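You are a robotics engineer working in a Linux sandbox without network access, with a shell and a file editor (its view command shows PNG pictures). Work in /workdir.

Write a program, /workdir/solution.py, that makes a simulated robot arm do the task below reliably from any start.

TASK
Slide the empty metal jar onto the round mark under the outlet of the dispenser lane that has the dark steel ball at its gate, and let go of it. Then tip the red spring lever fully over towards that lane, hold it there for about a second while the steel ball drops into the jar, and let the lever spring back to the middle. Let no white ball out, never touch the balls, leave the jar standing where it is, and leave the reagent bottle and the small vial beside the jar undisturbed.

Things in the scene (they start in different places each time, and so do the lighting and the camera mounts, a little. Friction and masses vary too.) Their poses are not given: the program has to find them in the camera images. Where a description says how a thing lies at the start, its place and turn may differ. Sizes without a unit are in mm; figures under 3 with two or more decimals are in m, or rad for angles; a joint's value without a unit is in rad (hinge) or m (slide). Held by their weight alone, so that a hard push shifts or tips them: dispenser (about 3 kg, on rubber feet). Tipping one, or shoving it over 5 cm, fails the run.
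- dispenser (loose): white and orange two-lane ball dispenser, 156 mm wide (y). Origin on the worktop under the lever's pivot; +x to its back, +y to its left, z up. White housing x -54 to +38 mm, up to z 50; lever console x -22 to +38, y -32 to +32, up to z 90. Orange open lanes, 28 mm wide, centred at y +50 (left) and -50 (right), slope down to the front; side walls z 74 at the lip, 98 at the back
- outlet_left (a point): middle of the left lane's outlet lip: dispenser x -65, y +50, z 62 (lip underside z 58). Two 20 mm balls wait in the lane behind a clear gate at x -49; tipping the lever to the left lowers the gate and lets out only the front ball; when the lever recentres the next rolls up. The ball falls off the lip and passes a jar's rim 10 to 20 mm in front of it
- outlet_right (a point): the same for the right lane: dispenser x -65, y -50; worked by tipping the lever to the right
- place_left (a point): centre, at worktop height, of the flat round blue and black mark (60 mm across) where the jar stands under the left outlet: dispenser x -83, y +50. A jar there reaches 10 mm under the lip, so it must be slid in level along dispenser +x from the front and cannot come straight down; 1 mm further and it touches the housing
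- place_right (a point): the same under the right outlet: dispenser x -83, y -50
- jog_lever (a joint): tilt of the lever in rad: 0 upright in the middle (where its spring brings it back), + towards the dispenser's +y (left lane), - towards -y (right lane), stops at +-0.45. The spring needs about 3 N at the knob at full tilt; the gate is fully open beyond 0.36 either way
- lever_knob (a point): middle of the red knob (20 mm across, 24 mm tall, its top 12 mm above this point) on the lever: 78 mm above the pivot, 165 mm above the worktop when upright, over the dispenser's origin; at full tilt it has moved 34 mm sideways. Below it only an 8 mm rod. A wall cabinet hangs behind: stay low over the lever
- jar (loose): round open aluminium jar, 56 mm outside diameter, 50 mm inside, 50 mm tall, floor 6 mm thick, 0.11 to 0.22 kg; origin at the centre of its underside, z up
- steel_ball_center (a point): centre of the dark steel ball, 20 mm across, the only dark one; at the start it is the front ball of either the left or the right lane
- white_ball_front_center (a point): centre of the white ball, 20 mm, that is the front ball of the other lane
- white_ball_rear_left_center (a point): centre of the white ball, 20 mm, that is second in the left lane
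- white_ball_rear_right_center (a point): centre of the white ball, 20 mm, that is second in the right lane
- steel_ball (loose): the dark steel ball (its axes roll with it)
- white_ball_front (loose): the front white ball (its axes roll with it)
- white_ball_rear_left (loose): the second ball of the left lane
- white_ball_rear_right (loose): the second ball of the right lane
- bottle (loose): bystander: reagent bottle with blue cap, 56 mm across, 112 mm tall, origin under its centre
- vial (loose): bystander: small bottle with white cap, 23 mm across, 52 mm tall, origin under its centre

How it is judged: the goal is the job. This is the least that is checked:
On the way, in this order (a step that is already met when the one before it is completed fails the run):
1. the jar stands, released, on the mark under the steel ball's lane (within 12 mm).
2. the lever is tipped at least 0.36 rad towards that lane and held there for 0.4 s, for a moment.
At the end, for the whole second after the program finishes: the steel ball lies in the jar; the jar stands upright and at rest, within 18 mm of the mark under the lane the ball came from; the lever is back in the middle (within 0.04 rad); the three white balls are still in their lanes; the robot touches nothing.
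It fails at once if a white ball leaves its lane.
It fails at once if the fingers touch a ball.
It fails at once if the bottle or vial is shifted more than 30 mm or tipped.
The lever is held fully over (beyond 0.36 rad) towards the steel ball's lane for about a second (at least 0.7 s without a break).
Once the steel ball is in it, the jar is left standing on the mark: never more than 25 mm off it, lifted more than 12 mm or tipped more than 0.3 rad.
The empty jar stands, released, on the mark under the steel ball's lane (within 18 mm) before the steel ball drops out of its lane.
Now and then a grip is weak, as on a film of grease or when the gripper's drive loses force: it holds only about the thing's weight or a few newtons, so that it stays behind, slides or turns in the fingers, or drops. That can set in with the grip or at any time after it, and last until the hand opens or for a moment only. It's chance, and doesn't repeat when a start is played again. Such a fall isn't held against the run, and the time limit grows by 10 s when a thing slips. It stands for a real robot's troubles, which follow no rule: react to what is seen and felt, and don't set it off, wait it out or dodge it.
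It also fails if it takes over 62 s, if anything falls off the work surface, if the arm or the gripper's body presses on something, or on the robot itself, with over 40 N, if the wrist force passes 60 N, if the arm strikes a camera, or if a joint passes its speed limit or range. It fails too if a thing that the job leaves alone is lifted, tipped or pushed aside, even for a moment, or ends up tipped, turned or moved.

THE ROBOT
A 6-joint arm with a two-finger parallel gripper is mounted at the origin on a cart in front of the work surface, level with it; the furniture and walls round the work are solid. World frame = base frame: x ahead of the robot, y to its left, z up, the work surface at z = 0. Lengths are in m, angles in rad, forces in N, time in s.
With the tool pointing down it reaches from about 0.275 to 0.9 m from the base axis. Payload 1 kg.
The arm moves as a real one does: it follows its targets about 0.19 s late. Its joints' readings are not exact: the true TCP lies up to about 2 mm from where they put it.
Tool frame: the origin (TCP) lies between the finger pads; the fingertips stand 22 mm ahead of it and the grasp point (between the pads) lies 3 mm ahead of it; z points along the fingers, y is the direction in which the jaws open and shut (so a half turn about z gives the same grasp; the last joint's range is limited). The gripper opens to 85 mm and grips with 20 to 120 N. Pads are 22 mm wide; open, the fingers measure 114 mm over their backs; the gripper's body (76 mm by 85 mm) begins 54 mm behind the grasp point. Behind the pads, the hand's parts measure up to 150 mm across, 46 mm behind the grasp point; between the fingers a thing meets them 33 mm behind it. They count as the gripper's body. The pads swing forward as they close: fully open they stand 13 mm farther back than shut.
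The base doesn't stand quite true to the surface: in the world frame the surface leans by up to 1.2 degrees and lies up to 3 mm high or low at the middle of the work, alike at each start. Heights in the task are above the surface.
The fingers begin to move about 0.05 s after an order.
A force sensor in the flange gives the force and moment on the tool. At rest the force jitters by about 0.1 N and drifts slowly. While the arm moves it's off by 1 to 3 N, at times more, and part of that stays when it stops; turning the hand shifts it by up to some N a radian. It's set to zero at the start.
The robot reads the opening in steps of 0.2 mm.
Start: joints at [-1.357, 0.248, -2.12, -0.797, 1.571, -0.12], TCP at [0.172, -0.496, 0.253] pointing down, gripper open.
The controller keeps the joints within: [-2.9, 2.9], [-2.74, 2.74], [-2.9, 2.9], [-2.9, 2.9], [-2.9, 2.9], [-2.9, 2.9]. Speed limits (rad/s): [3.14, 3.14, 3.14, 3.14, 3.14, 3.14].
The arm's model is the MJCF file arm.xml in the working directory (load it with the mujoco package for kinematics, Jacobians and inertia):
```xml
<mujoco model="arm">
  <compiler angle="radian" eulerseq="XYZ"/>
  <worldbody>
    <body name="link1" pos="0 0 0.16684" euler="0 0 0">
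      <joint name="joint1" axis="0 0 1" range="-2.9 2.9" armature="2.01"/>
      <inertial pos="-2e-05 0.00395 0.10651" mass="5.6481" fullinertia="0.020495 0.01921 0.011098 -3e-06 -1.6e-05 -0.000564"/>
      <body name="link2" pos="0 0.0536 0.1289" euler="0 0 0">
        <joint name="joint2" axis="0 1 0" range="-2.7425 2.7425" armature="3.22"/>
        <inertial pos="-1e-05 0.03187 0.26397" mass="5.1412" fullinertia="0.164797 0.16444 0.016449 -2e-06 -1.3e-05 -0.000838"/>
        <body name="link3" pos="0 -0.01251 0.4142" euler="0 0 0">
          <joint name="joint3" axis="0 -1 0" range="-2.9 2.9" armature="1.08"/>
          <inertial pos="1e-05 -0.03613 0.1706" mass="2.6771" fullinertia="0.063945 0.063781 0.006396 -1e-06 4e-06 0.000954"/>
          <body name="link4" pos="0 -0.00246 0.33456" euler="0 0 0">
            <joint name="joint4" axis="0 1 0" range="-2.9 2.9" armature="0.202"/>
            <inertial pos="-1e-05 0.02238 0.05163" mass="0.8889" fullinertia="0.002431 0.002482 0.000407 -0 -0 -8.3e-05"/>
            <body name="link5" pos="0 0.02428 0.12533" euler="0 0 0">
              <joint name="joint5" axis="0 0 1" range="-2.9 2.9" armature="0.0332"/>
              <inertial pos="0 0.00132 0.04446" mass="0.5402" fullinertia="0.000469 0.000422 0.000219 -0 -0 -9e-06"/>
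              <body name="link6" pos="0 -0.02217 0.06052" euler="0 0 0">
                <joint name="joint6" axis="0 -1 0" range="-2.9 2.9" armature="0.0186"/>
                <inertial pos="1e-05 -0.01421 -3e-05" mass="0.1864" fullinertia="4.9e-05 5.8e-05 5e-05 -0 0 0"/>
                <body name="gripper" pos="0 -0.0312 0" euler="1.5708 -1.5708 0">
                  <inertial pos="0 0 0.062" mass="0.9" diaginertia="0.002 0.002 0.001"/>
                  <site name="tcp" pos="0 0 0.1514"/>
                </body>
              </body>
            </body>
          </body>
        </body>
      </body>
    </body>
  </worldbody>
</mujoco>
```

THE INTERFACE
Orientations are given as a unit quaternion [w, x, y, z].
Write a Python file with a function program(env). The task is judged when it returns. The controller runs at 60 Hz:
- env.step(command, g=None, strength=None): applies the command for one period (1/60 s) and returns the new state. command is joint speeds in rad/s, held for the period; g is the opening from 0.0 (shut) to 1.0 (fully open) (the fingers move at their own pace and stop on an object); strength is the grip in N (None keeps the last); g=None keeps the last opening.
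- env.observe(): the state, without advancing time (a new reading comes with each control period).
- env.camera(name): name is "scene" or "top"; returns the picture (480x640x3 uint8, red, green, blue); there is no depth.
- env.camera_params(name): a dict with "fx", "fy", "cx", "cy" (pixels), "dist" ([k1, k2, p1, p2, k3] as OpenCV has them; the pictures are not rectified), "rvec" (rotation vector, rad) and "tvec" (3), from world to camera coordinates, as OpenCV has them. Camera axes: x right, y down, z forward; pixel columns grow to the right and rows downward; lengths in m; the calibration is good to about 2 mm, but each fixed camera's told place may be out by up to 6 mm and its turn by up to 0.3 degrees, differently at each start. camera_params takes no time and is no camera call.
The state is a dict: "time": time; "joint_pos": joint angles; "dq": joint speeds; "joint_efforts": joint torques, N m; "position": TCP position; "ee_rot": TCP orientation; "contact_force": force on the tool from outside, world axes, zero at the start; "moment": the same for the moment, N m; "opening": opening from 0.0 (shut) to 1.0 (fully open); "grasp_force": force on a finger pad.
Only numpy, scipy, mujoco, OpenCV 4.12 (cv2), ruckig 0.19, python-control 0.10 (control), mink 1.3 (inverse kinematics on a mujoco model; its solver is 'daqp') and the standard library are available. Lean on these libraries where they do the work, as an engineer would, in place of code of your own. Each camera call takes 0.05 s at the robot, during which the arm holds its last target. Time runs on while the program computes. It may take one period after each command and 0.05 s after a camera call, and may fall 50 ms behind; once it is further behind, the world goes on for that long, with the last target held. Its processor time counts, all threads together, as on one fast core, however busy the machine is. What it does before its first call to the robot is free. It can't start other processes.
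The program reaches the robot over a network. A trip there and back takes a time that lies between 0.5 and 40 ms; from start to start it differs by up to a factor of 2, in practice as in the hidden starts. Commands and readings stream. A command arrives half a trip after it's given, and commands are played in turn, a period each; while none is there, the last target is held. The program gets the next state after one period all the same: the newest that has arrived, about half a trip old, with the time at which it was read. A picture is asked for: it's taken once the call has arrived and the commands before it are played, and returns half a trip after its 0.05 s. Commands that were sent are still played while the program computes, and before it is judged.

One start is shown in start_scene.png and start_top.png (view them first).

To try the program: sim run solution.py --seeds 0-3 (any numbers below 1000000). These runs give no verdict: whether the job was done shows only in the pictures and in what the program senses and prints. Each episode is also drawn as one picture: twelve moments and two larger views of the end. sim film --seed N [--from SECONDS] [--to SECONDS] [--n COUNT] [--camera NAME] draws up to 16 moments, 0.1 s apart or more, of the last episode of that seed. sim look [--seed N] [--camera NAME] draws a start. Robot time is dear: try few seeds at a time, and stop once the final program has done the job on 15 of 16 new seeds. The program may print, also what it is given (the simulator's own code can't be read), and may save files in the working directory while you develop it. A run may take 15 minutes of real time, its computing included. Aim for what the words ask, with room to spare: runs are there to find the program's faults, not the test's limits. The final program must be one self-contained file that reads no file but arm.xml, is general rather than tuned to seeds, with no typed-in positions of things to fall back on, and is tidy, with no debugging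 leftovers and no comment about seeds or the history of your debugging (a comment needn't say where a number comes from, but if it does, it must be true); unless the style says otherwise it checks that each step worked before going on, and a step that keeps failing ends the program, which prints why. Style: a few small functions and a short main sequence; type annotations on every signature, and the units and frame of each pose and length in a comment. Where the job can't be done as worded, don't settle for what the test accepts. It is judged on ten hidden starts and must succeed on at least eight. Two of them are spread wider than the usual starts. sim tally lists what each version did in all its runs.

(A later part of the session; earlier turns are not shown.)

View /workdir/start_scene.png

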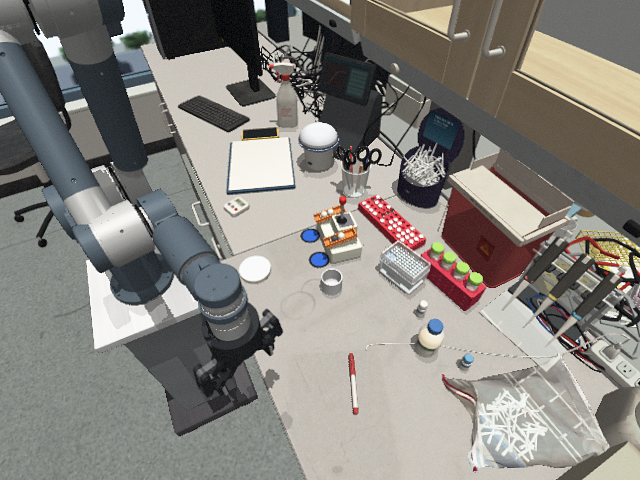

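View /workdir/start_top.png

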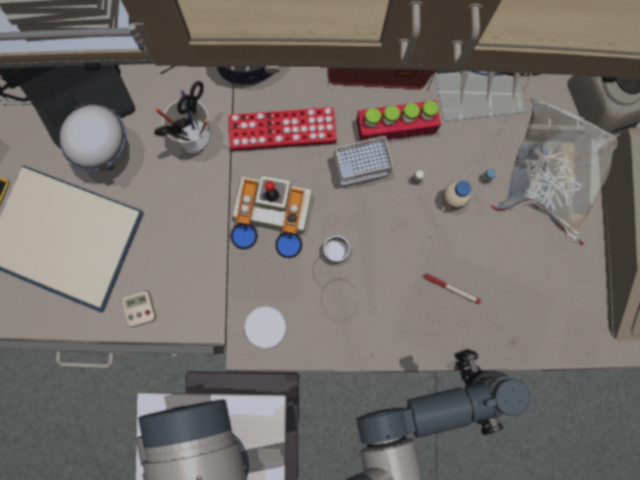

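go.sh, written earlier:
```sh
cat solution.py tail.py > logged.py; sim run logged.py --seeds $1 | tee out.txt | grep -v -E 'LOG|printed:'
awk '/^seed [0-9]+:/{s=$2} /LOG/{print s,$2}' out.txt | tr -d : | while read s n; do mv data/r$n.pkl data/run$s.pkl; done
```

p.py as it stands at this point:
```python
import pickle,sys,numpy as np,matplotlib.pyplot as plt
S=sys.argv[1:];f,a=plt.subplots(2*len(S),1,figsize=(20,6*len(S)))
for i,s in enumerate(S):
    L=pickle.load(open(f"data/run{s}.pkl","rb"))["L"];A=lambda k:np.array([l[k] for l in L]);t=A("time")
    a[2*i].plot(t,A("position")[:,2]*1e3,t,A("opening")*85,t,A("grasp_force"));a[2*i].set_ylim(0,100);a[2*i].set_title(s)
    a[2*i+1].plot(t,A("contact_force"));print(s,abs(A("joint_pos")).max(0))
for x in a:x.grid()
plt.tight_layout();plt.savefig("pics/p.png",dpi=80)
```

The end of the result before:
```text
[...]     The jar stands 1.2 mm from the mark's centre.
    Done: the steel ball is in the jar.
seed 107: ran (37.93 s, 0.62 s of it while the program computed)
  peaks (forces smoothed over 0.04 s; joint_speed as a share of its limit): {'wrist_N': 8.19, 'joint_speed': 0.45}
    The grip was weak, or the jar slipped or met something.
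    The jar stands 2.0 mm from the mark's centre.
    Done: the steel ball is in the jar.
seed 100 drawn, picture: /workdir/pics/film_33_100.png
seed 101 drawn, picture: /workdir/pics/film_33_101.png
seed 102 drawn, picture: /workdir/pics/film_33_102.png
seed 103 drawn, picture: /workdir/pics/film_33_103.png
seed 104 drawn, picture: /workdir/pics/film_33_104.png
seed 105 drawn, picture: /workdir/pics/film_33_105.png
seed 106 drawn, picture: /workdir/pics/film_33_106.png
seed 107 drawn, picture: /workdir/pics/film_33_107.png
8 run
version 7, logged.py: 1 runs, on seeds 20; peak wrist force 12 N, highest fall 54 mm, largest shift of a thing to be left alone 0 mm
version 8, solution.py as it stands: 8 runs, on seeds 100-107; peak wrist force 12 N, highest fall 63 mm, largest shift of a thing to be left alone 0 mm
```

```bash
cd /workdir; sim run solution.py --seeds 108-115 | grep -v -E 'printed|drawn'; sim tally | tail -1; python3 - <<'E'
import cv2,glob,numpy as np
T=[]
for s in range(100,116):
    im=cv2.imread(glob.glob(f"pics/film_*_{s}.png")[0])[790:1010,140:480];im=cv2.resize(im,None,fx=1.4,fy=1.4,interpolation=cv2.INTER_CUBIC);cv2.putText(im,str(s),(400,295),0,.8,(0,0,0),2);T.append(im)
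cv2.imwrite("pics/p.png",np.vstack([np.hstack(T[r*4:r*4+4]) for r in range(4)]))
E
```

View /workdir/pics/p.png

```text
seed 108: ran (38.06 s, 0.92 s of it while the program computed)
  peaks (forces smoothed over 0.04 s; joint_speed as a share of its limit): {'wrist_N': 11.46, 'joint_speed': 0.47}
    The jar stands 1.0 mm from the mark's centre.
    Done: the steel ball is in the jar.
seed 109: ran (38.15 s, 1.12 s of it while the program computed)
  peaks (forces smoothed over 0.04 s; joint_speed as a share of its limit): {'wrist_N': 7.56, 'joint_speed': 0.47}
    The jar stands 1.9 mm from the mark's centre.
    Done: the steel ball is in the jar.
seed 110: ran (38.23 s, 0.89 s of it while the program computed)
  peaks (forces smoothed over 0.04 s; joint_speed as a share of its limit): {'wrist_N': 9.43, 'joint_speed': 0.46}
    The jar stands 1.9 mm from the mark's centre.
    Done: the steel ball is in the jar.
seed 111: ran (36.56 s, 0.83 s of it while the program computed)
  peaks (forces smoothed over 0.04 s; joint_speed as a share of its limit): {'wrist_N': 13.3, 'joint_speed': 0.46}
    The jar stands 2.6 mm from the mark's centre.
    Done: the steel ball is in the jar.
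seed 112: ran (41.95 s, 1.25 s of it while the program computed)
  peaks (forces smoothed over 0.04 s; joint_speed as a share of its limit): {'wrist_N': 9.58, 'joint_speed': 0.48}
    The jar stands 2.2 mm from the mark's centre.
    Done: the steel ball is in the jar.
seed 113: ran (37.01 s, 1.16 s of it while the program computed)
  peaks (forces smoothed over 0.04 s; joint_speed as a share of its limit): {'wrist_N': 8.21, 'joint_speed': 0.5}
    The jar stands 2.5 mm from the mark's centre.
    Done: the steel ball is in the jar.
seed 114: ran (45.23 s, 1.32 s of it while the program computed)
  peaks (forces smoothed over 0.04 s; joint_speed as a share of its limit): {'wrist_N': 8.82, 'joint_speed': 0.46}
    The grip was weak, or the jar slipped or met something.
    The jar stands 2.9 mm from the mark's centre.
    Done: the steel ball is in the jar.
seed 115: ran (37.49 s, 1.18 s of it while the program computed)
  peaks (forces smoothed over 0.04 s; joint_speed as a share of its limit): {'wrist_N': 7.21, 'joint_speed': 0.44}
    The jar stands 2.2 mm from the mark's centre.
    Done: the steel ball is in the jar.
8 run
version 8, solution.py as it stands: 16 runs, on seeds 100-115; peak wrist force 13 N, highest fall 63 mm, largest shift of a thing to be left alone 0 mm
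```

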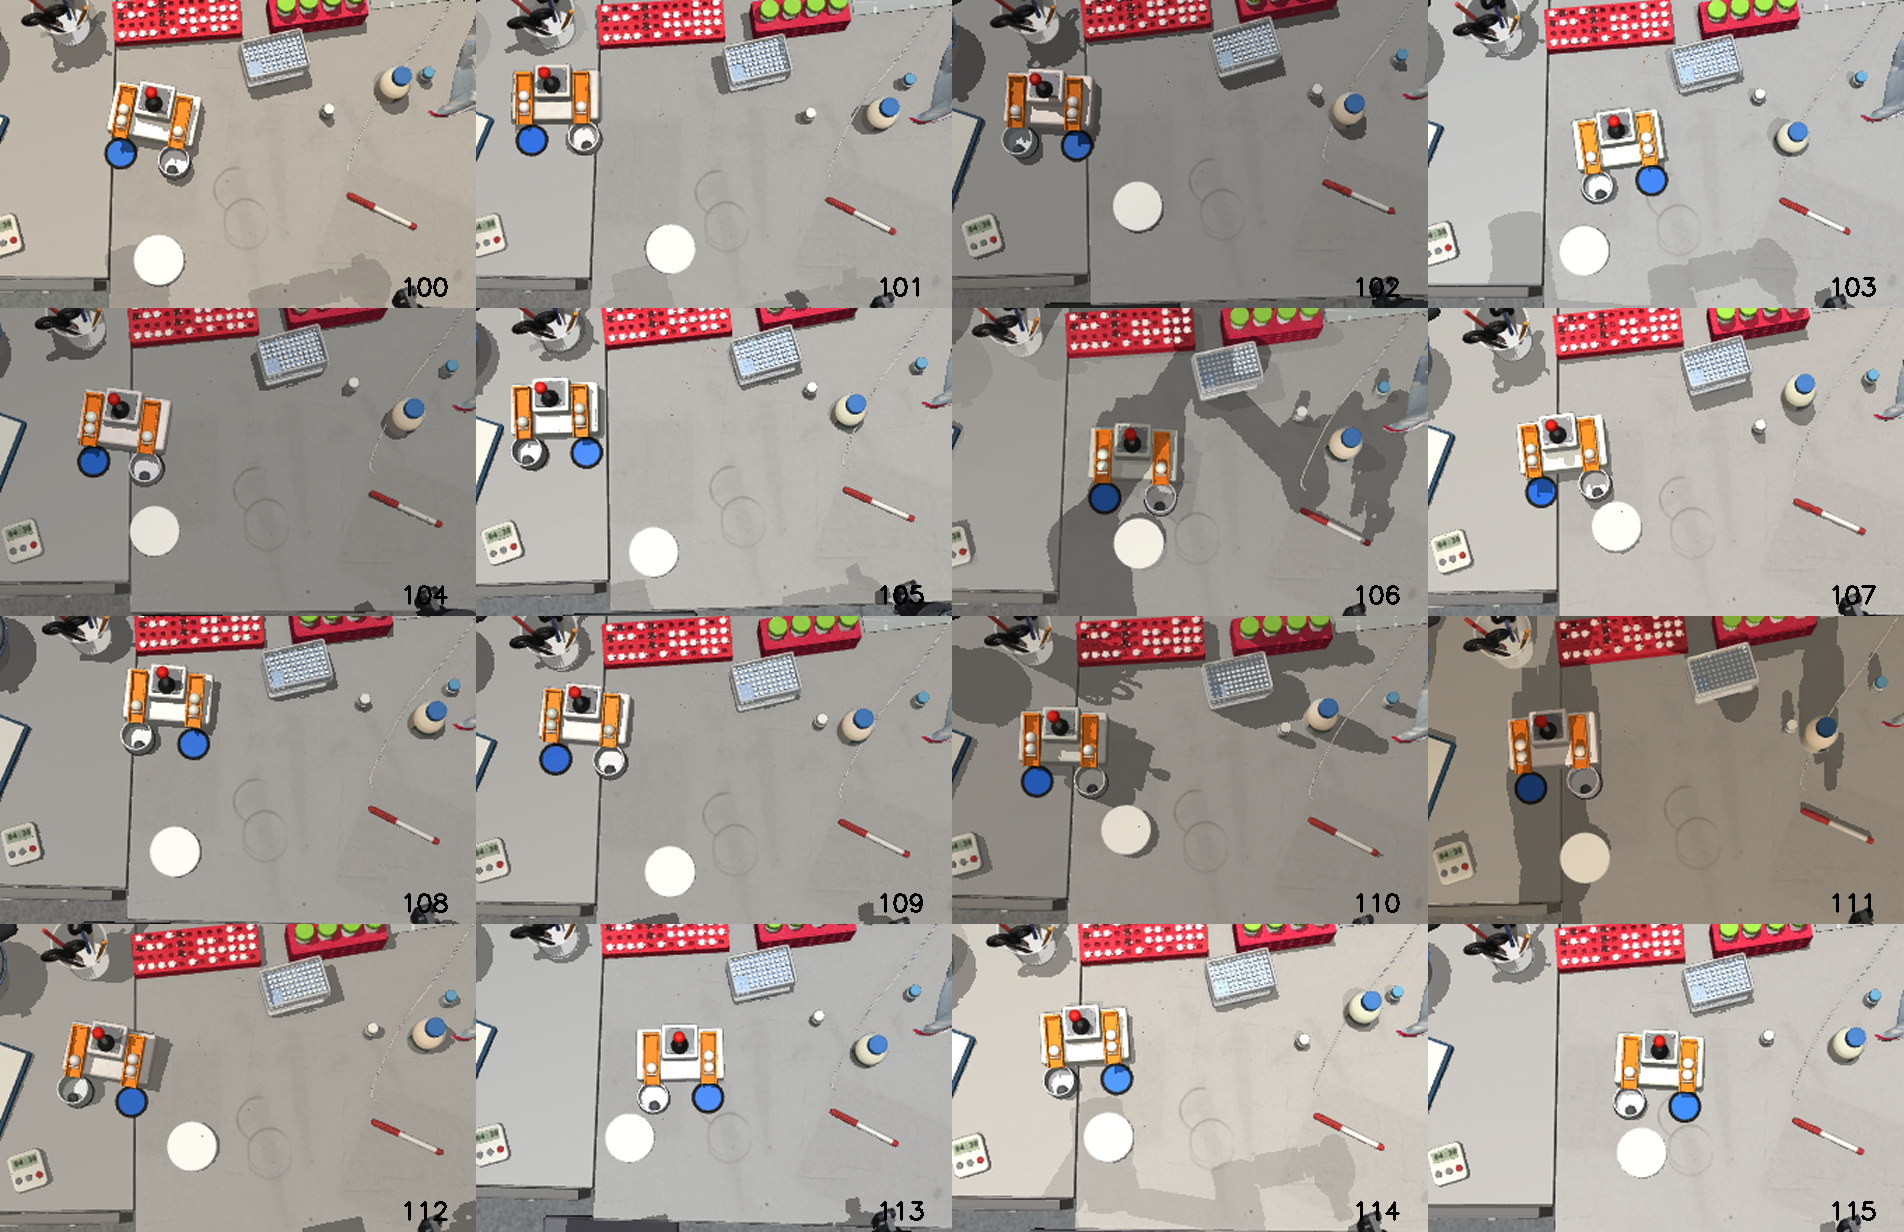

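```bash
cd /workdir; for s in 106 107 114; do sim film --seed $s --from 5 --to 27 --n 12 --camera scene; done > f.txt; python3 - <<'E'
import cv2,re,numpy as np
T=[cv2.imread(p) for p in re.findall(r"/workdir\S+png",open("f.txt").read())];print([t.shape for t in T]);cv2.imwrite("pics/p.png",np.vstack(T))
E
mkdir -p dev; mv grab.py v.py vis.py t.py k.py p.py lv.py probe.py tail.py logged.py go.sh out.txt f.txt dev/; cat solution.py
```

View /workdir/pics/p.png

```text
[(675, 1200, 3), (675, 1200, 3), (675, 1200, 3)]
"""Slide the jar under the steel ball's lane, then work the lever to drop the ball into it.

Units are m, rad, N and s. Positions are in the world (base) frame unless marked as being in the
dispenser frame (+x to its back, +y to its left). A hand pose is [x, y, z, yaw, tilt]: the TCP,
the heading square to the jaws' travel, and the fingers' lean from straight down to that heading.

The cameras' told poses are some mm out. So the jar is first stood in front of the mark: where the
jaws left it, against where it is seen, gives the correction for the slide and for the lever.
"""
from collections import deque
from typing import Any, Callable, NamedTuple

import cv2
import mink
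import mujoco
import numpy as np
import ruckig
from scipy import ndimage
from scipy.spatial import cKDTree
from scipy.spatial.transform import Rotation

Array = np.ndarray

# Dispenser frame, m.
LANE_Y, LANE_HALF_WIDTH, HALF_WIDTH = 0.050, 0.016, 0.078
MARK_X, LIP_X, FRONT_X, BACK_X = -0.083, -0.065, -0.054, 0.038
GOAL_X, ENTRY_X = -0.0855, -0.118  # jar's centre at the end and at the start of the slide
BALL_X, BALL_Z = -0.039, 0.078  # centre of a ball at its gate
KNOB_Z, KNOB_RADIUS, LEVER_LENGTH = 0.165, 0.010, 0.078
LEVER_STOP = 0.45  # rad

# Sizes, m. The dish is the solid white disc that lies on the worktop near the dispenser.
JAR_RADIUS, RIM_RADIUS, JAR_HEIGHT = 0.028, 0.0265, 0.050
MARK_RING_RADIUS = 0.0285
DISH_RADIUS, DISH_HEIGHT = 0.045, 0.014
BOTTLE_HEIGHT, BOTTLE_KEEP_OUT = 0.112, 0.042  # the keep-out radius allows for the knuckles
JAW_SPAN, LEVER_GAP = 0.085, 0.046  # between the pads: fully open, and astride the knob
GOAL_TOLERANCE, MARK_TOLERANCE = 0.0045, 0.010
GRIP = 50.0  # N

# TCP heights and least distance from the base axis (world, m), and the hand's tilts (rad).
GRASP_Z, HOVER_Z, LEVER_Z, MIN_REACH = 0.042, 0.160, 0.176, 0.360
JAR_TILT, LEVER_TILT = 0.15, 0.25

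DT = 1 / 60
START_JOINTS = np.array([-1.357, 0.248, -2.12, -0.797, 1.571, -0.12])  # controller's first target


class Failure(Exception):
    """A step that cannot be completed."""


# ---------------------------------------------------------------- geometry

def norm(vectors: Array) -> Array:
    return np.linalg.norm(vectors, axis=-1)


def ahead(yaw: Array | float) -> Array:
    return np.stack([np.cos(yaw), np.sin(yaw)], -1)


def left(yaw: Array | float) -> Array:
    return ahead(yaw + np.pi / 2)


def grid(low: Array, high: Array, step: float) -> Array:
    """Points (rows, columns, xy) filling the rectangle between two corners, m."""
    return np.stack(np.meshgrid(*map(np.arange, low, high, (step, step)), indexing="ij"), -1)


WORKTOP = grid(np.array([0.22, -0.66]), np.array([0.74, 0.30]), 0.002)  # searched area, world, m


class Dispenser(NamedTuple):
    origin: Array  # world xy, m
    yaw: float  # heading of its +x in the world, rad

    def to_world(self, xy: Any) -> Array:
        return self.origin + np.asarray(xy) @ np.array([ahead(self.yaw), left(self.yaw)])

    def to_local(self, xy: Array) -> Array:
        return (xy - self.origin) @ np.array([ahead(self.yaw), left(self.yaw)]).T

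    def distance(self, xy: Array) -> Array:
        """Distance (m), seen from above, of world points from the housing and the lips."""
        x, y = np.moveaxis(self.to_local(xy), -1, 0)
        housing = np.stack([np.maximum(FRONT_X - x, x - BACK_X), abs(y) - HALF_WIDTH], -1)
        lanes = np.stack([np.maximum(LIP_X - x, x), abs(abs(y) - LANE_Y) - LANE_HALF_WIDTH], -1)
        return np.minimum(norm(housing.clip(0)), norm(lanes.clip(0)))


class Job(NamedTuple):
    dispenser: Dispenser
    side: int  # the steel ball's lane: +1 left, -1 right
    dish: Array  # centre of the dish, world xy, m; infinite if there is none
    goal: Array  # where the jar is to stand, world xy, m
    knob: Array  # the upright knob, world xy, m


# ---------------------------------------------------------------- seeing

class View(NamedTuple):
    image: Array
    params: dict[str, Any]


Scorer = Callable[[View, Array], Array]  # how well a thing fits at each point of a world xy grid


def look(env: Any) -> list[View]:
    """The top view and the scene view, each the mean of two pictures."""
    return [View(np.mean([env.camera(name) for _ in range(2)], 0, dtype=np.float32),
                 env.camera_params(name)) for name in ("top", "scene")]


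def colours(view: View, xy: Array, z: float) -> Array:
    """What the camera sees at a grid of world points at height z (m), as a picture."""
    p = view.params
    turn = cv2.Rodrigues(np.asarray(p["rvec"], float))[0]
    step = xy[1, 0, 0] - xy[0, 0, 0]
    to_camera = np.c_[turn[:, 1] * step, turn[:, 0] * step, turn @ [*xy[0, 0], z] + p["tvec"]]
    matrix = np.array([[p["fx"], 0, p["cx"]], [0, p["fy"], p["cy"]], [0, 0, 1]])
    maps = cv2.initUndistortRectifyMap(matrix, np.asarray(p["dist"], float), np.linalg.inv(to_camera),
                                       np.eye(3), xy.shape[1::-1], cv2.CV_32FC1)
    return cv2.remap(view.image, *maps, cv2.INTER_CUBIC, borderMode=cv2.BORDER_REPLICATE).clip(0)


def ring(layer: Array, xy: Array, radius: float) -> Array:
    """The layer's values at 32 points on a circle (radius in m) round each grid point."""
    shifts = ahead(np.arange(32) * np.pi / 16) * radius / (xy[1, 0, 0] - xy[0, 0, 0])
    return np.array([cv2.warpAffine(layer, np.c_[np.eye(2), shift], layer.shape[::-1],
                                    borderMode=cv2.BORDER_REPLICATE) for shift in shifts])


def ridge(layer: Array, xy: Array, radius: float, contrast: float) -> Array:
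    """+1 at the centre of a thin bright circle of this radius (m), -1 at that of a dark one."""
    inner, line, outer = (ring(np.log(layer + 20), xy, radius + d) for d in (-0.004, 0, 0.004))
    return (np.tanh((line - inner) / contrast) + np.tanh((line - outer) / contrast)).mean(0) / 2


def spot(layer: Array, xy: Array, radius: float) -> Array:
    """High at the centre of a lone blob of about this radius (m)."""
    sigma = 0.6 * radius / (xy[1, 0, 0] - xy[0, 0, 0])
    return ndimage.gaussian_filter(layer, sigma) - ndimage.gaussian_filter(layer, 2 * sigma)


def blueness(rgb: Array) -> Array:
    return np.clip(5 * (rgb[..., 2] - rgb[..., 0]) / (rgb[..., 2] + 20) - 0.75, 0, 1)


def jar_score(view: View, xy: Array) -> Array:
    rgb = colours(view, xy, JAR_HEIGHT)
    grey = (np.ptp(rgb, axis=-1) < 0.3 * rgb.max(-1)).astype(np.float32)
    return ridge(rgb.mean(-1), xy, RIM_RADIUS, 0.1) * ring(grey, xy, 0.015).mean(0)


def mark_score(view: View, xy: Array) -> Array:
    rgb = colours(view, xy, 0.0)
    return -ridge(rgb[..., 2], xy, MARK_RING_RADIUS, 0.4) * ring(blueness(rgb), xy, 0.018).mean(0)


def dish_score(view: View, xy: Array) -> Array:
    layer = np.log(colours(view, xy, DISH_HEIGHT).mean(-1) + 20)
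    inner, outer = (ring(layer, xy, DISH_RADIUS + d) for d in (-0.002, 0.002))
    return np.tanh((inner - outer) / 0.13).mean(0)


def knob_score(view: View, xy: Array) -> Array:
    red, green, blue = np.moveaxis(colours(view, xy, KNOB_Z), -1, 0)
    redness = np.clip(3 * (red - green - 2 * abs(green - blue)) / (red + 20), 0, 1)
    return spot(redness, xy, KNOB_RADIUS)


def bottle_score(view: View, xy: Array) -> Array:
    return spot(blueness(colours(view, xy, BOTTLE_HEIGHT)), xy, 0.017)


def best(score: Array, options: Array) -> Array:
    return options[np.unravel_index(score.argmax(), score.shape)]


def agreed(views: list[View], scorer: Scorer, xy: Array = WORKTOP) -> Array:
    """Score on a world grid, high where both cameras see the thing within their pose errors."""
    top, scene = (scorer(view, xy).clip(0) for view in views)
    return np.sqrt(top * ndimage.maximum_filter(scene, 19))


def refine(view: View, scorer: Scorer, near: Array) -> Array:
    """World xy (m) at which one camera sees the thing that lies within 20 mm of `near`."""
    xy = grid(near - 0.07, near + 0.07, 0.0007)
    return best(scorer(view, xy) * (norm(xy - near) < 0.02), xy)


def find_marks(views: list[View]) -> Array:
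    """World positions (mark, camera, xy), m, of the two marks."""
    score, marks = agreed(views, mark_score), []
    for _ in range(2):
        if score.max() < 0.1:
            raise Failure("cannot see both marks")
        near = best(score, WORKTOP)
        marks.append([refine(view, mark_score, near) for view in views])
        score[norm(WORKTOP - near) < 0.06] = 0
    return np.array(marks)


def find_jar(views: list[View], near: Array | None = None) -> Array:
    """World xy (m) of the jar, looked for round `near` first and then on the whole worktop."""
    searches = [] if near is None else [(grid(near - 0.06, near + 0.06, 0.002), 0.27)]
    for xy, least in searches + [(WORKTOP, 0.35)]:
        score = agreed(views, jar_score, xy)
        if score.max() > least:
            return np.mean([refine(view, jar_score, best(score, xy)) for view in views], 0)
    raise Failure("cannot see the jar standing upright")


def gate_brightness(views: list[View], dispenser: Dispenser, side: int) -> float:
    """Brightness of the darkest ball-sized patch by a lane's gate, in the top view."""
    centre = dispenser.to_world([BALL_X, side * LANE_Y])
    red = colours(views[0], grid(centre - 0.02, centre + 0.02, 0.001), BALL_Z)[..., 0]
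    return float(ndimage.uniform_filter(red, 10)[14:27, 14:27].min())


def survey(views: list[View]) -> Job:
    """Find the dispenser, the steel ball's lane, the knob and the jar's place."""
    marks = find_marks(views)
    right_mark, left_mark = sorted(marks.mean(1), key=lambda xy: xy[1])
    across = left_mark - right_mark
    if abs(norm(across) - 2 * LANE_Y) > 0.006:
        raise Failure("the marks found do not fit the dispenser")
    yaw = np.arctan2(-across[0], across[1])
    dispenser = Dispenser(marks.mean((0, 1)) - MARK_X * ahead(yaw), yaw)
    top_offset = marks[:, 0].mean(0) - marks.mean((0, 1))
    knob = refine(views[0], knob_score, dispenser.origin + top_offset) - top_offset
    (dark, side), (light, _) = sorted((gate_brightness(views, dispenser, s), s) for s in (1, -1))
    if dark > 0.8 * light:
        raise Failure("cannot tell which lane holds the steel ball")
    discs, dish = agreed(views, dish_score), np.full(2, np.inf)
    if discs.max() > 0.52:
        dish = refine(views[0], dish_score, best(discs, WORKTOP)) - top_offset
    return Job(dispenser, side, dish, choose_goal(dispenser, side, dish), knob)


def find_obstacles(views: list[View], job: Job, jar: Array) -> cKDTree:
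    """World xy points (m) of tall things: dispenser, bottle, and all that is bright or coloured."""
    rgb = colours(views[0], WORKTOP, JAR_HEIGHT)
    ratio = (rgb + 5) / (cv2.medianBlur(rgb.clip(0, 255).astype(np.uint8), 101) + 5.0)
    taken = ndimage.binary_closing((ratio.mean(-1) > 1.13) | (np.ptp(ratio, axis=-1) > 0.1))
    taken = ndimage.binary_dilation(ndimage.binary_opening(taken, np.ones((3, 3))), iterations=3)
    marks = job.dispenser.to_world([[MARK_X, LANE_Y], [MARK_X, -LANE_Y]])
    for centre, radius in ((jar, 0.042), (job.dish, 0.065), (marks[0], 0.052), (marks[1], 0.052)):
        taken &= norm(WORKTOP - centre) > radius
    distance = job.dispenser.distance(WORKTOP)
    taken = taken & (distance > 0.03) | (distance == 0)
    caps = agreed(views, bottle_score) * (distance > 0.08)
    for cap in WORKTOP[(caps > 0.25) & (caps == ndimage.maximum_filter(caps, 21))]:
        taken |= norm(WORKTOP - cap) < BOTTLE_KEEP_OUT
    return cKDTree(WORKTOP[taken])


def ball_in_jar(before: list[View], after: list[View], jar: Array) -> bool:
    """Whether a dark patch has appeared in the jar (world xy, m), seen from the top."""
    xy = grid(jar - 0.03, jar + 0.03, 0.001)
    old, new = (ndimage.uniform_filter(colours(views[0], xy, 0.02).mean(-1), 8)
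                for views in (before, after))
    return bool((new / old)[norm(xy - jar) < 0.022].min() < 0.8)


# ---------------------------------------------------------------- planning (world xy, m)

def dish_gap(dish: Array, jar: Array) -> Array:
    return norm(jar - dish) - DISH_RADIUS - JAR_RADIUS


def choose_goal(dispenser: Dispenser, side: int, dish: Array) -> Array:
    """The jar's place: mid-lane, or a few mm to one side where the dish leaves no room."""
    wish = np.array([GOAL_X, side * LANE_Y])  # dispenser frame
    places = grid(wish - [0, 0.008], wish + [0.0016, 0.0081], 0.0005)
    gap = dish_gap(dish, dispenser.to_world(places))
    if gap.max() < 0.0002:
        raise Failure("the white dish lies on the mark, and the jar would have to push it aside")
    return dispenser.to_world(best(np.minimum(gap, 0.002) - 0.05 * norm(places - wish), places))


def slide_gap(job: Job, start: Array) -> Array:
    """Least gap to the dish on a straight slide from `start` to the goal."""
    return dish_gap(job.dish, np.linspace(start, job.goal, 12)).min(0)


def can_slide(job: Job, start: Array) -> Array:
    """Whether the goal is a short free slide away, from the front or slantwise past the dish."""
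    run = job.goal - start
    free = (slide_gap(job, start) > 0) & (run @ ahead(job.dispenser.yaw) > 0)
    return (norm(run) < 0.012) | (free & (norm(run) < 0.08))


def choose_entry(job: Job, obstacles: cKDTree, margin: float) -> Array:
    """Where to stand the jar, `margin` clear of everything, if possible a slide from the goal."""
    wish = np.array([ENTRY_X, job.side * LANE_Y])  # dispenser frame
    xy = job.dispenser.to_world(grid(wish - [0.06, 0.15], wish + [0.03, 0.15], 0.002))
    gap = np.minimum(obstacles.query(xy)[0] - JAR_RADIUS, dish_gap(job.dish, xy))
    free = (gap > margin) & (norm(xy) > MIN_REACH)
    if not free.any():
        raise Failure("no room to stand the jar in front of the dispenser")
    merit = (can_slide(job, xy) + 5 * np.minimum(slide_gap(job, xy), 0.006).clip(0)
             + 2 * np.minimum(gap, 0.012) - norm(xy - job.dispenser.to_world(wish)))
    return best(np.where(free, merit, -np.inf), xy)


def finger_gap(obstacles: cKDTree, xy: Array, yaw: Array, spread: float) -> Array:
    """Gap between the obstacles and two fingers that stand `spread` to either side of xy."""
    return np.minimum(*(obstacles.query(xy + s * spread * left(yaw))[0] for s in (1, -1))) - 0.016


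def choose_grasp_yaw(job: Job, obstacles: cKDTree, jar: Array) -> float:
    """The heading nearest the dispenser's at which the open fingers have room beside the jar."""
    yaws = np.arctan2(jar[1], jar[0]) + np.linspace(-1.5, 1.5, 61)
    room = np.minimum(finger_gap(obstacles, jar, yaws, 0.053), 0.03)
    return float(best(room - 0.004 * abs(yaws - job.dispenser.yaw), yaws))


def choose_route(job: Job, obstacles: cKDTree, jar: Array, yaw: float,
                 entry: Array) -> tuple[Array, bool]:
    """A corner point after which the hand turns, and whether the route crosses the dish."""
    corners = WORKTOP[::10, ::10]
    detour = norm(corners - jar) + norm(corners - entry) - norm(entry - jar)
    corners = corners[(detour < 0.15) & (norm(corners) > MIN_REACH)]
    path = np.concatenate([np.linspace(jar, corners, 20), np.linspace(corners, entry, 20)])
    yaws = np.r_[np.full(20, yaw), np.linspace(yaw, job.dispenser.yaw, 20)][:, None]
    gap = np.minimum(obstacles.query(path)[0] - JAR_RADIUS, finger_gap(obstacles, path, yaws, 0.04))
    to_dish = dish_gap(job.dish, path)
    toll = (1 + 3e4 * (0.03 - gap).clip(0) ** 2 + 2 * (to_dish < 0.012)
            + 3e3 * (MIN_REACH + 0.02 - norm(path)).clip(0))
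    choice = (toll[1:] * norm(np.diff(path, axis=0))).sum(0).argmin()
    return corners[choice], bool(to_dish[:, choice].min() < 0.012)


# ---------------------------------------------------------------- moving

def profile(start: Array, goal: Array, speeds: list[float], accelerations: list[float]) -> Array:
    """A jerk-limited straight move from rest to rest, one row for each control period."""
    request, trajectory = ruckig.InputParameter(5), ruckig.Trajectory(5)
    request.current_position, request.target_position = list(start), list(goal)
    request.max_velocity, request.max_acceleration = speeds, accelerations
    request.max_jerk = [8 * a for a in accelerations]
    request.synchronization = ruckig.Synchronization.Phase
    ruckig.Ruckig(5).calculate(request, trajectory)
    return np.array([trajectory.at_time(t + DT)[0] for t in np.arange(0, trajectory.duration + DT, DT)])


class Arm:
    """Streams hand poses to the robot and keeps its newest state."""

    def __init__(self, env: Any) -> None:
        self.joints = mink.Configuration(mujoco.MjModel.from_xml_path("arm.xml"), START_JOINTS)
        self.task = mink.FrameTask("tcp", "site", position_cost=1.0, orientation_cost=0.3)
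        tcp = self.joints.get_transform_frame_to_world("tcp", "site").as_matrix()
        self.pose = np.r_[tcp[:3, 3], np.arctan2(tcp[1, 0], tcp[0, 0]), np.arcsin(tcp[2, 0])]
        self.park = self.pose  # hand pose clear of both cameras' view of the work
        self.env, self.opening, self.state = env, 1.0, env.observe()
        self.forces = deque([self.state["contact_force"]], maxlen=3)  # newest wrist forces, world, N

    def step(self, pose: Array) -> None:
        turn = Rotation.from_euler("ZYX", [pose[3], -pose[4], np.pi]).as_matrix()
        self.task.set_target(mink.SE3.from_rotation_and_translation(mink.SO3.from_matrix(turn), pose[:3]))
        speeds = mink.solve_ik(self.joints, [self.task], DT, "daqp", damping=1e-8).clip(-2.6, 2.6)
        self.joints.integrate_inplace(speeds, DT)
        self.pose, self.state = pose, self.env.step(speeds, g=self.opening, strength=GRIP)
        self.forces.append(self.state["contact_force"])

    def wait(self, seconds: float) -> None:
        for _ in range(round(seconds / DT)):
            self.step(self.pose)

    def move(self, goal: Array, speed: float = 0.3) -> None:
        """Go straight to a hand pose at up to `speed` (m/s)."""
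        for pose in self.line(goal, speed):
            self.step(pose)

    def line(self, goal: Array, speed: float) -> Array:
        return profile(self.pose, goal, [speed] * 3 + [1.2] * 2, [1.0] * 3 + [3.0] * 2)

    def move_until(self, goal: Array, speed: float, event: Callable[[], bool]) -> bool:
        """Go straight to a hand pose, but stop and return True where the event happens."""
        for pose in [*self.line(goal, speed), *[goal] * round(0.3 / DT)]:
            self.step(pose)
            if event():
                here = np.r_[self.state["position"], pose[3:]]  # the target has run on past it
                for back in np.linspace(pose, here, 3 + int(norm(here - pose) / 0.004))[1:]:
                    self.step(back)
                self.wait(0.3)
                return True
        return False

    def feel(self, goal: Array, speed: float, limit: float,
             event: Callable[[], bool] = lambda: False) -> bool:
        """As move_until, from rest; a change in the wrist force of `limit` (N) stops it too."""
        zero = np.mean(self.forces, 0)
        return self.move_until(goal, speed, lambda: norm(np.mean(self.forces, 0) - zero) > limit or event())

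    def swing(self, goal: Array) -> None:
        """Go to a hand pose on an arc round the base, and come to rest there."""
        start, end = (np.r_[norm(p[:2]), np.arctan2(p[1], p[0]), p[2:]] for p in (self.pose, goal))
        for polar in profile(start, end, [0.4, 1.5, 0.4, 2.0, 1.0], [1.2, 3.5, 1.2, 5.0, 3.0]):
            self.step(np.r_[polar[0] * ahead(polar[1]), polar[2:]])
        self.wait(0.35)

    def at_height(self, z: float) -> Array:
        return np.r_[self.pose[:2], z, self.pose[3:]]

    def set_jaws(self, gap: float, seconds: float = 0.0) -> None:
        self.opening = gap / JAW_SPAN
        self.wait(seconds)

    def pad_force(self) -> float:
        return self.state["grasp_force"]

    def holds_jar(self) -> bool:
        return abs(self.state["opening"] * JAW_SPAN - 2 * JAR_RADIUS) < 0.005


# ---------------------------------------------------------------- the steps

def grasp(arm: Arm, jar: Array, yaw: float) -> bool:
    """Close the fingers on the jar (world xy, m); True if it is between them."""
    arm.swing(np.r_[jar, HOVER_Z, yaw, JAR_TILT])
    arm.move(arm.at_height(GRASP_Z + 0.03))
    arm.wait(0.3)
    if arm.feel(arm.at_height(GRASP_Z), 0.03, 6.0):
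        return False
    arm.set_jaws(0.0, 0.7)
    return arm.holds_jar()


def set_down(arm: Arm) -> bool:
    """Lower the jar until it stands; True if it is still held as it was grasped."""
    if not arm.holds_jar():
        return False
    landed = arm.feel(arm.at_height(GRASP_Z - DISH_HEIGHT - 0.003), 0.012, 3.5)
    return landed and arm.holds_jar() and abs(arm.pose[2] - GRASP_Z) < 0.008


def carry(arm: Arm, job: Job, corner: Array, entry: Array, over_dish: bool) -> bool:
    """Take the held jar low past a corner to the entry (world xy, m) and stand it there."""
    def slipping() -> bool:
        can_stand = dish_gap(job.dish, arm.state["position"][:2]) > 0.008
        return not arm.holds_jar() or (arm.pad_force() < GRIP / 2 and can_stand)

    z, speed = (GRASP_Z + 0.010 + DISH_HEIGHT, 0.09) if over_dish else (GRASP_Z + 0.011, 0.15)
    arm.move(arm.at_height(z))
    arm.wait(0.3)
    legs = (np.r_[corner, z, arm.pose[3:]], np.r_[entry, z, job.dispenser.yaw, JAR_TILT])
    stopped = any(arm.feel(pose, speed, 11.0, slipping) for pose in legs)
    return set_down(arm) and not stopped


def slide(arm: Arm, goal: Array) -> bool:
    """Slide the held jar level to the goal (world xy, m), just clear of the leaning worktop."""
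    arm.move(arm.at_height(arm.state["position"][2] + 0.0015))
    arm.wait(0.4)
    stopped = arm.feel(np.r_[goal, arm.pose[2:]], 0.025, 6.0, lambda: not arm.holds_jar())
    return set_down(arm) and not stopped


def let_go(arm: Arm) -> None:
    """Release the jar and clear the cameras' view."""
    arm.set_jaws(JAW_SPAN, 0.5)
    arm.move(arm.at_height(HOVER_Z))
    arm.swing(arm.park)


def shift_jar(arm: Arm, job: Job, views: list[View], jar: Array, error: Array | None) -> bool:
    """One grasp: bring the jar to the entry, and onto the mark if the cameras' error is known."""
    offset = np.zeros(2) if error is None else -error  # from seen to the arm's world xy, m
    if can_slide(job, jar):
        done = grasp(arm, jar + offset, job.dispenser.yaw)
    elif job.dispenser.distance(jar) < JAR_RADIUS + 0.002:
        raise Failure("the jar is stuck between a lip and the dish")
    else:
        obstacles = find_obstacles(views, job, jar)
        entry = choose_entry(job, obstacles, 0.012 if error is None else 0.003)
        yaw = choose_grasp_yaw(job, obstacles, jar)
        corner, over_dish = choose_route(job, obstacles, jar, yaw, entry)
        done = (grasp(arm, jar + offset, yaw)
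                and carry(arm, job, corner + offset, entry + offset, over_dish))
        jar = entry
    if done and error is not None and can_slide(job, jar):
        return slide(arm, job.goal + offset)
    return done


def place_jar(env: Any, arm: Arm, job: Job, views: list[View]) -> tuple[list[View], Array]:
    """Get the jar onto the mark; returns the last views and the cameras' error (world xy, m)."""
    jar, error = find_jar(views), None
    for _ in range(5):
        if not shift_jar(arm, job, views, jar, error):
            print("The grip was weak, or the jar slipped or met something.")
        held_at, yaw = arm.state["position"][:2], arm.pose[3]
        centred = arm.holds_jar() and abs(yaw - job.dispenser.yaw) < 0.1
        let_go(arm)
        views = look(env)
        jar = find_jar(views, held_at)
        if centred and norm(jar - held_at) < 0.02:
            error = (jar - held_at) @ left(yaw) * left(yaw)  # the jaws centre it on this axis only
        off_mark = norm(job.dispenser.to_local(jar) - [MARK_X, job.side * LANE_Y])
        if error is not None and norm(jar - job.goal) < GOAL_TOLERANCE and off_mark < MARK_TOLERANCE:
            print(f"The jar stands {1000 * off_mark:.1f} mm from the mark's centre.")
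            return views, error
    raise Failure("the jar is not on the mark after five grasps")


def tip_lever(arm: Arm, knob: Array, yaw: float, side: int) -> None:
    """Straddle the knob (world xy, m), push it to its stop with one pad, hold, and ease it back."""
    sideways, down = np.r_[side * left(yaw), 0, 0, 0], np.array([0, 0, -1, 0, 0])
    astride, clear = (np.r_[knob - back * ahead(yaw), LEVER_Z, yaw, LEVER_TILT] for back in (0.002, 0.07))
    arm.set_jaws(LEVER_GAP)
    arm.swing(clear)
    if (not arm.feel(astride, 0.1, 6.0)
            and arm.move_until(astride + 0.026 * sideways, 0.03, lambda: arm.pad_force() > 0.1)):
        nearly, beyond = (arm.pose + LEVER_LENGTH * (np.sin(tilt) * sideways + (1 - np.cos(tilt)) * down)
                          for tilt in (LEVER_STOP - 0.04, LEVER_STOP + 0.06))
        arm.feel(nearly, 0.05, 9.0)
        spring = arm.pad_force()
        if not arm.move_until(beyond, 0.006, lambda: arm.pad_force() > spring + 1.0):
            print("The lever's stop was not felt.")
        arm.wait(0.6)
        arm.move(astride, 0.06)
    else:
        print("The pad did not meet the knob as expected.")
    arm.move(clear)
    arm.swing(arm.park)


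def drop_ball(env: Any, arm: Arm, job: Job, before: list[View], error: Array) -> None:
    """Work the lever, and again only if the steel ball is seen to be still at its gate."""
    dark = gate_brightness(before, job.dispenser, job.side)
    for _ in range(3):
        tip_lever(arm, job.knob - error, job.dispenser.yaw, job.side)
        after = look(env)
        if norm(refine(after[0], knob_score, job.knob) - refine(before[0], knob_score, job.knob)) > 0.003:
            raise Failure("the knob is not back where it stood")
        if ball_in_jar(before, after, job.goal):
            return
        if gate_brightness(after, job.dispenser, job.side) > 1.2 * dark:
            raise Failure("the steel ball left its gate but is not seen in the jar")
    raise Failure("the steel ball stays at its gate")


def program(env: Any) -> None:
    arm = Arm(env)
    try:
        views = look(env)
        job = survey(views)
        views, error = place_jar(env, arm, job, views)
        drop_ball(env, arm, job, views, error)
        print("Done: the steel ball is in the jar.")
    except Failure as failure:
        print(f"Stopped: {failure}.")
```

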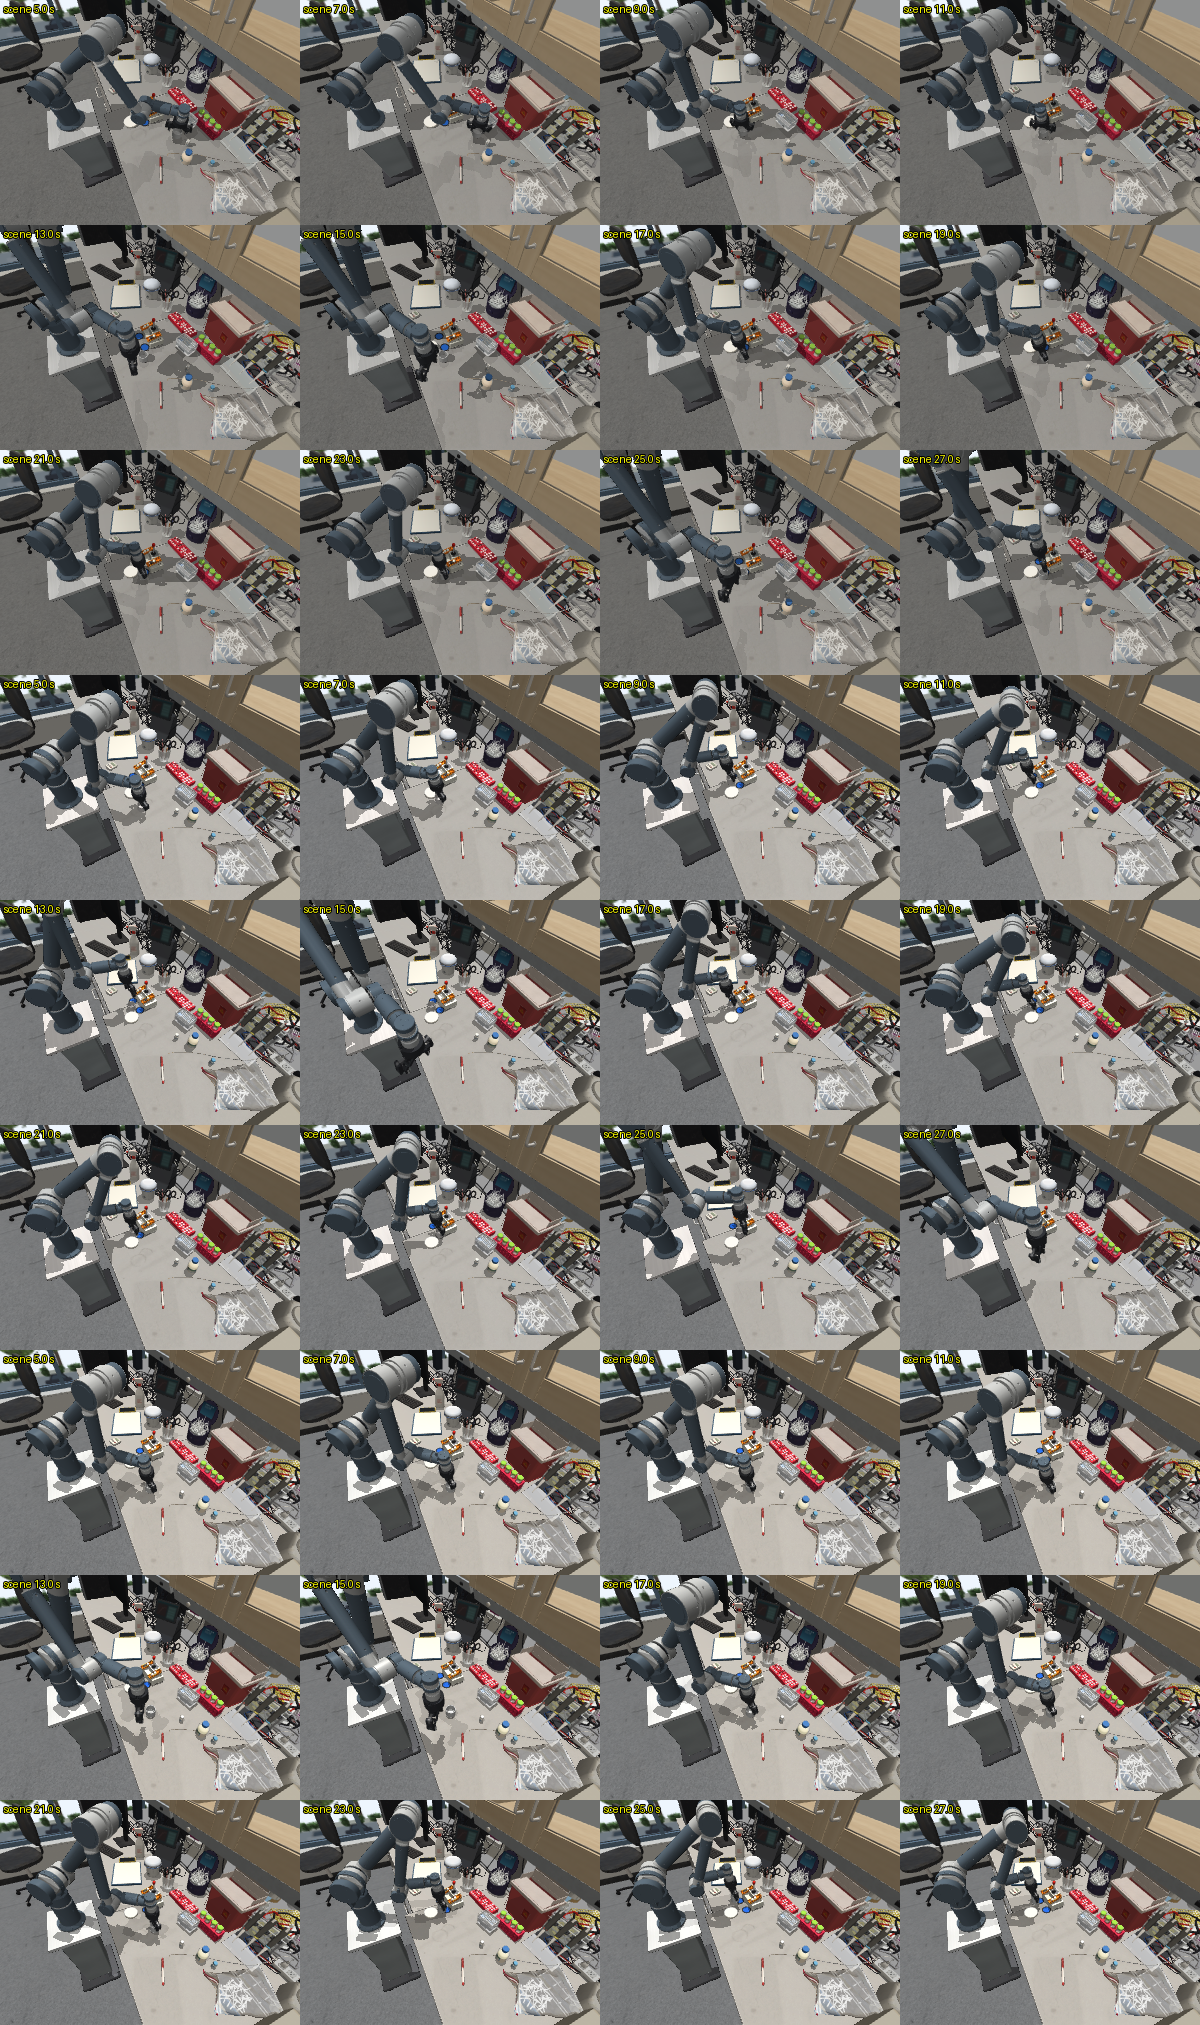

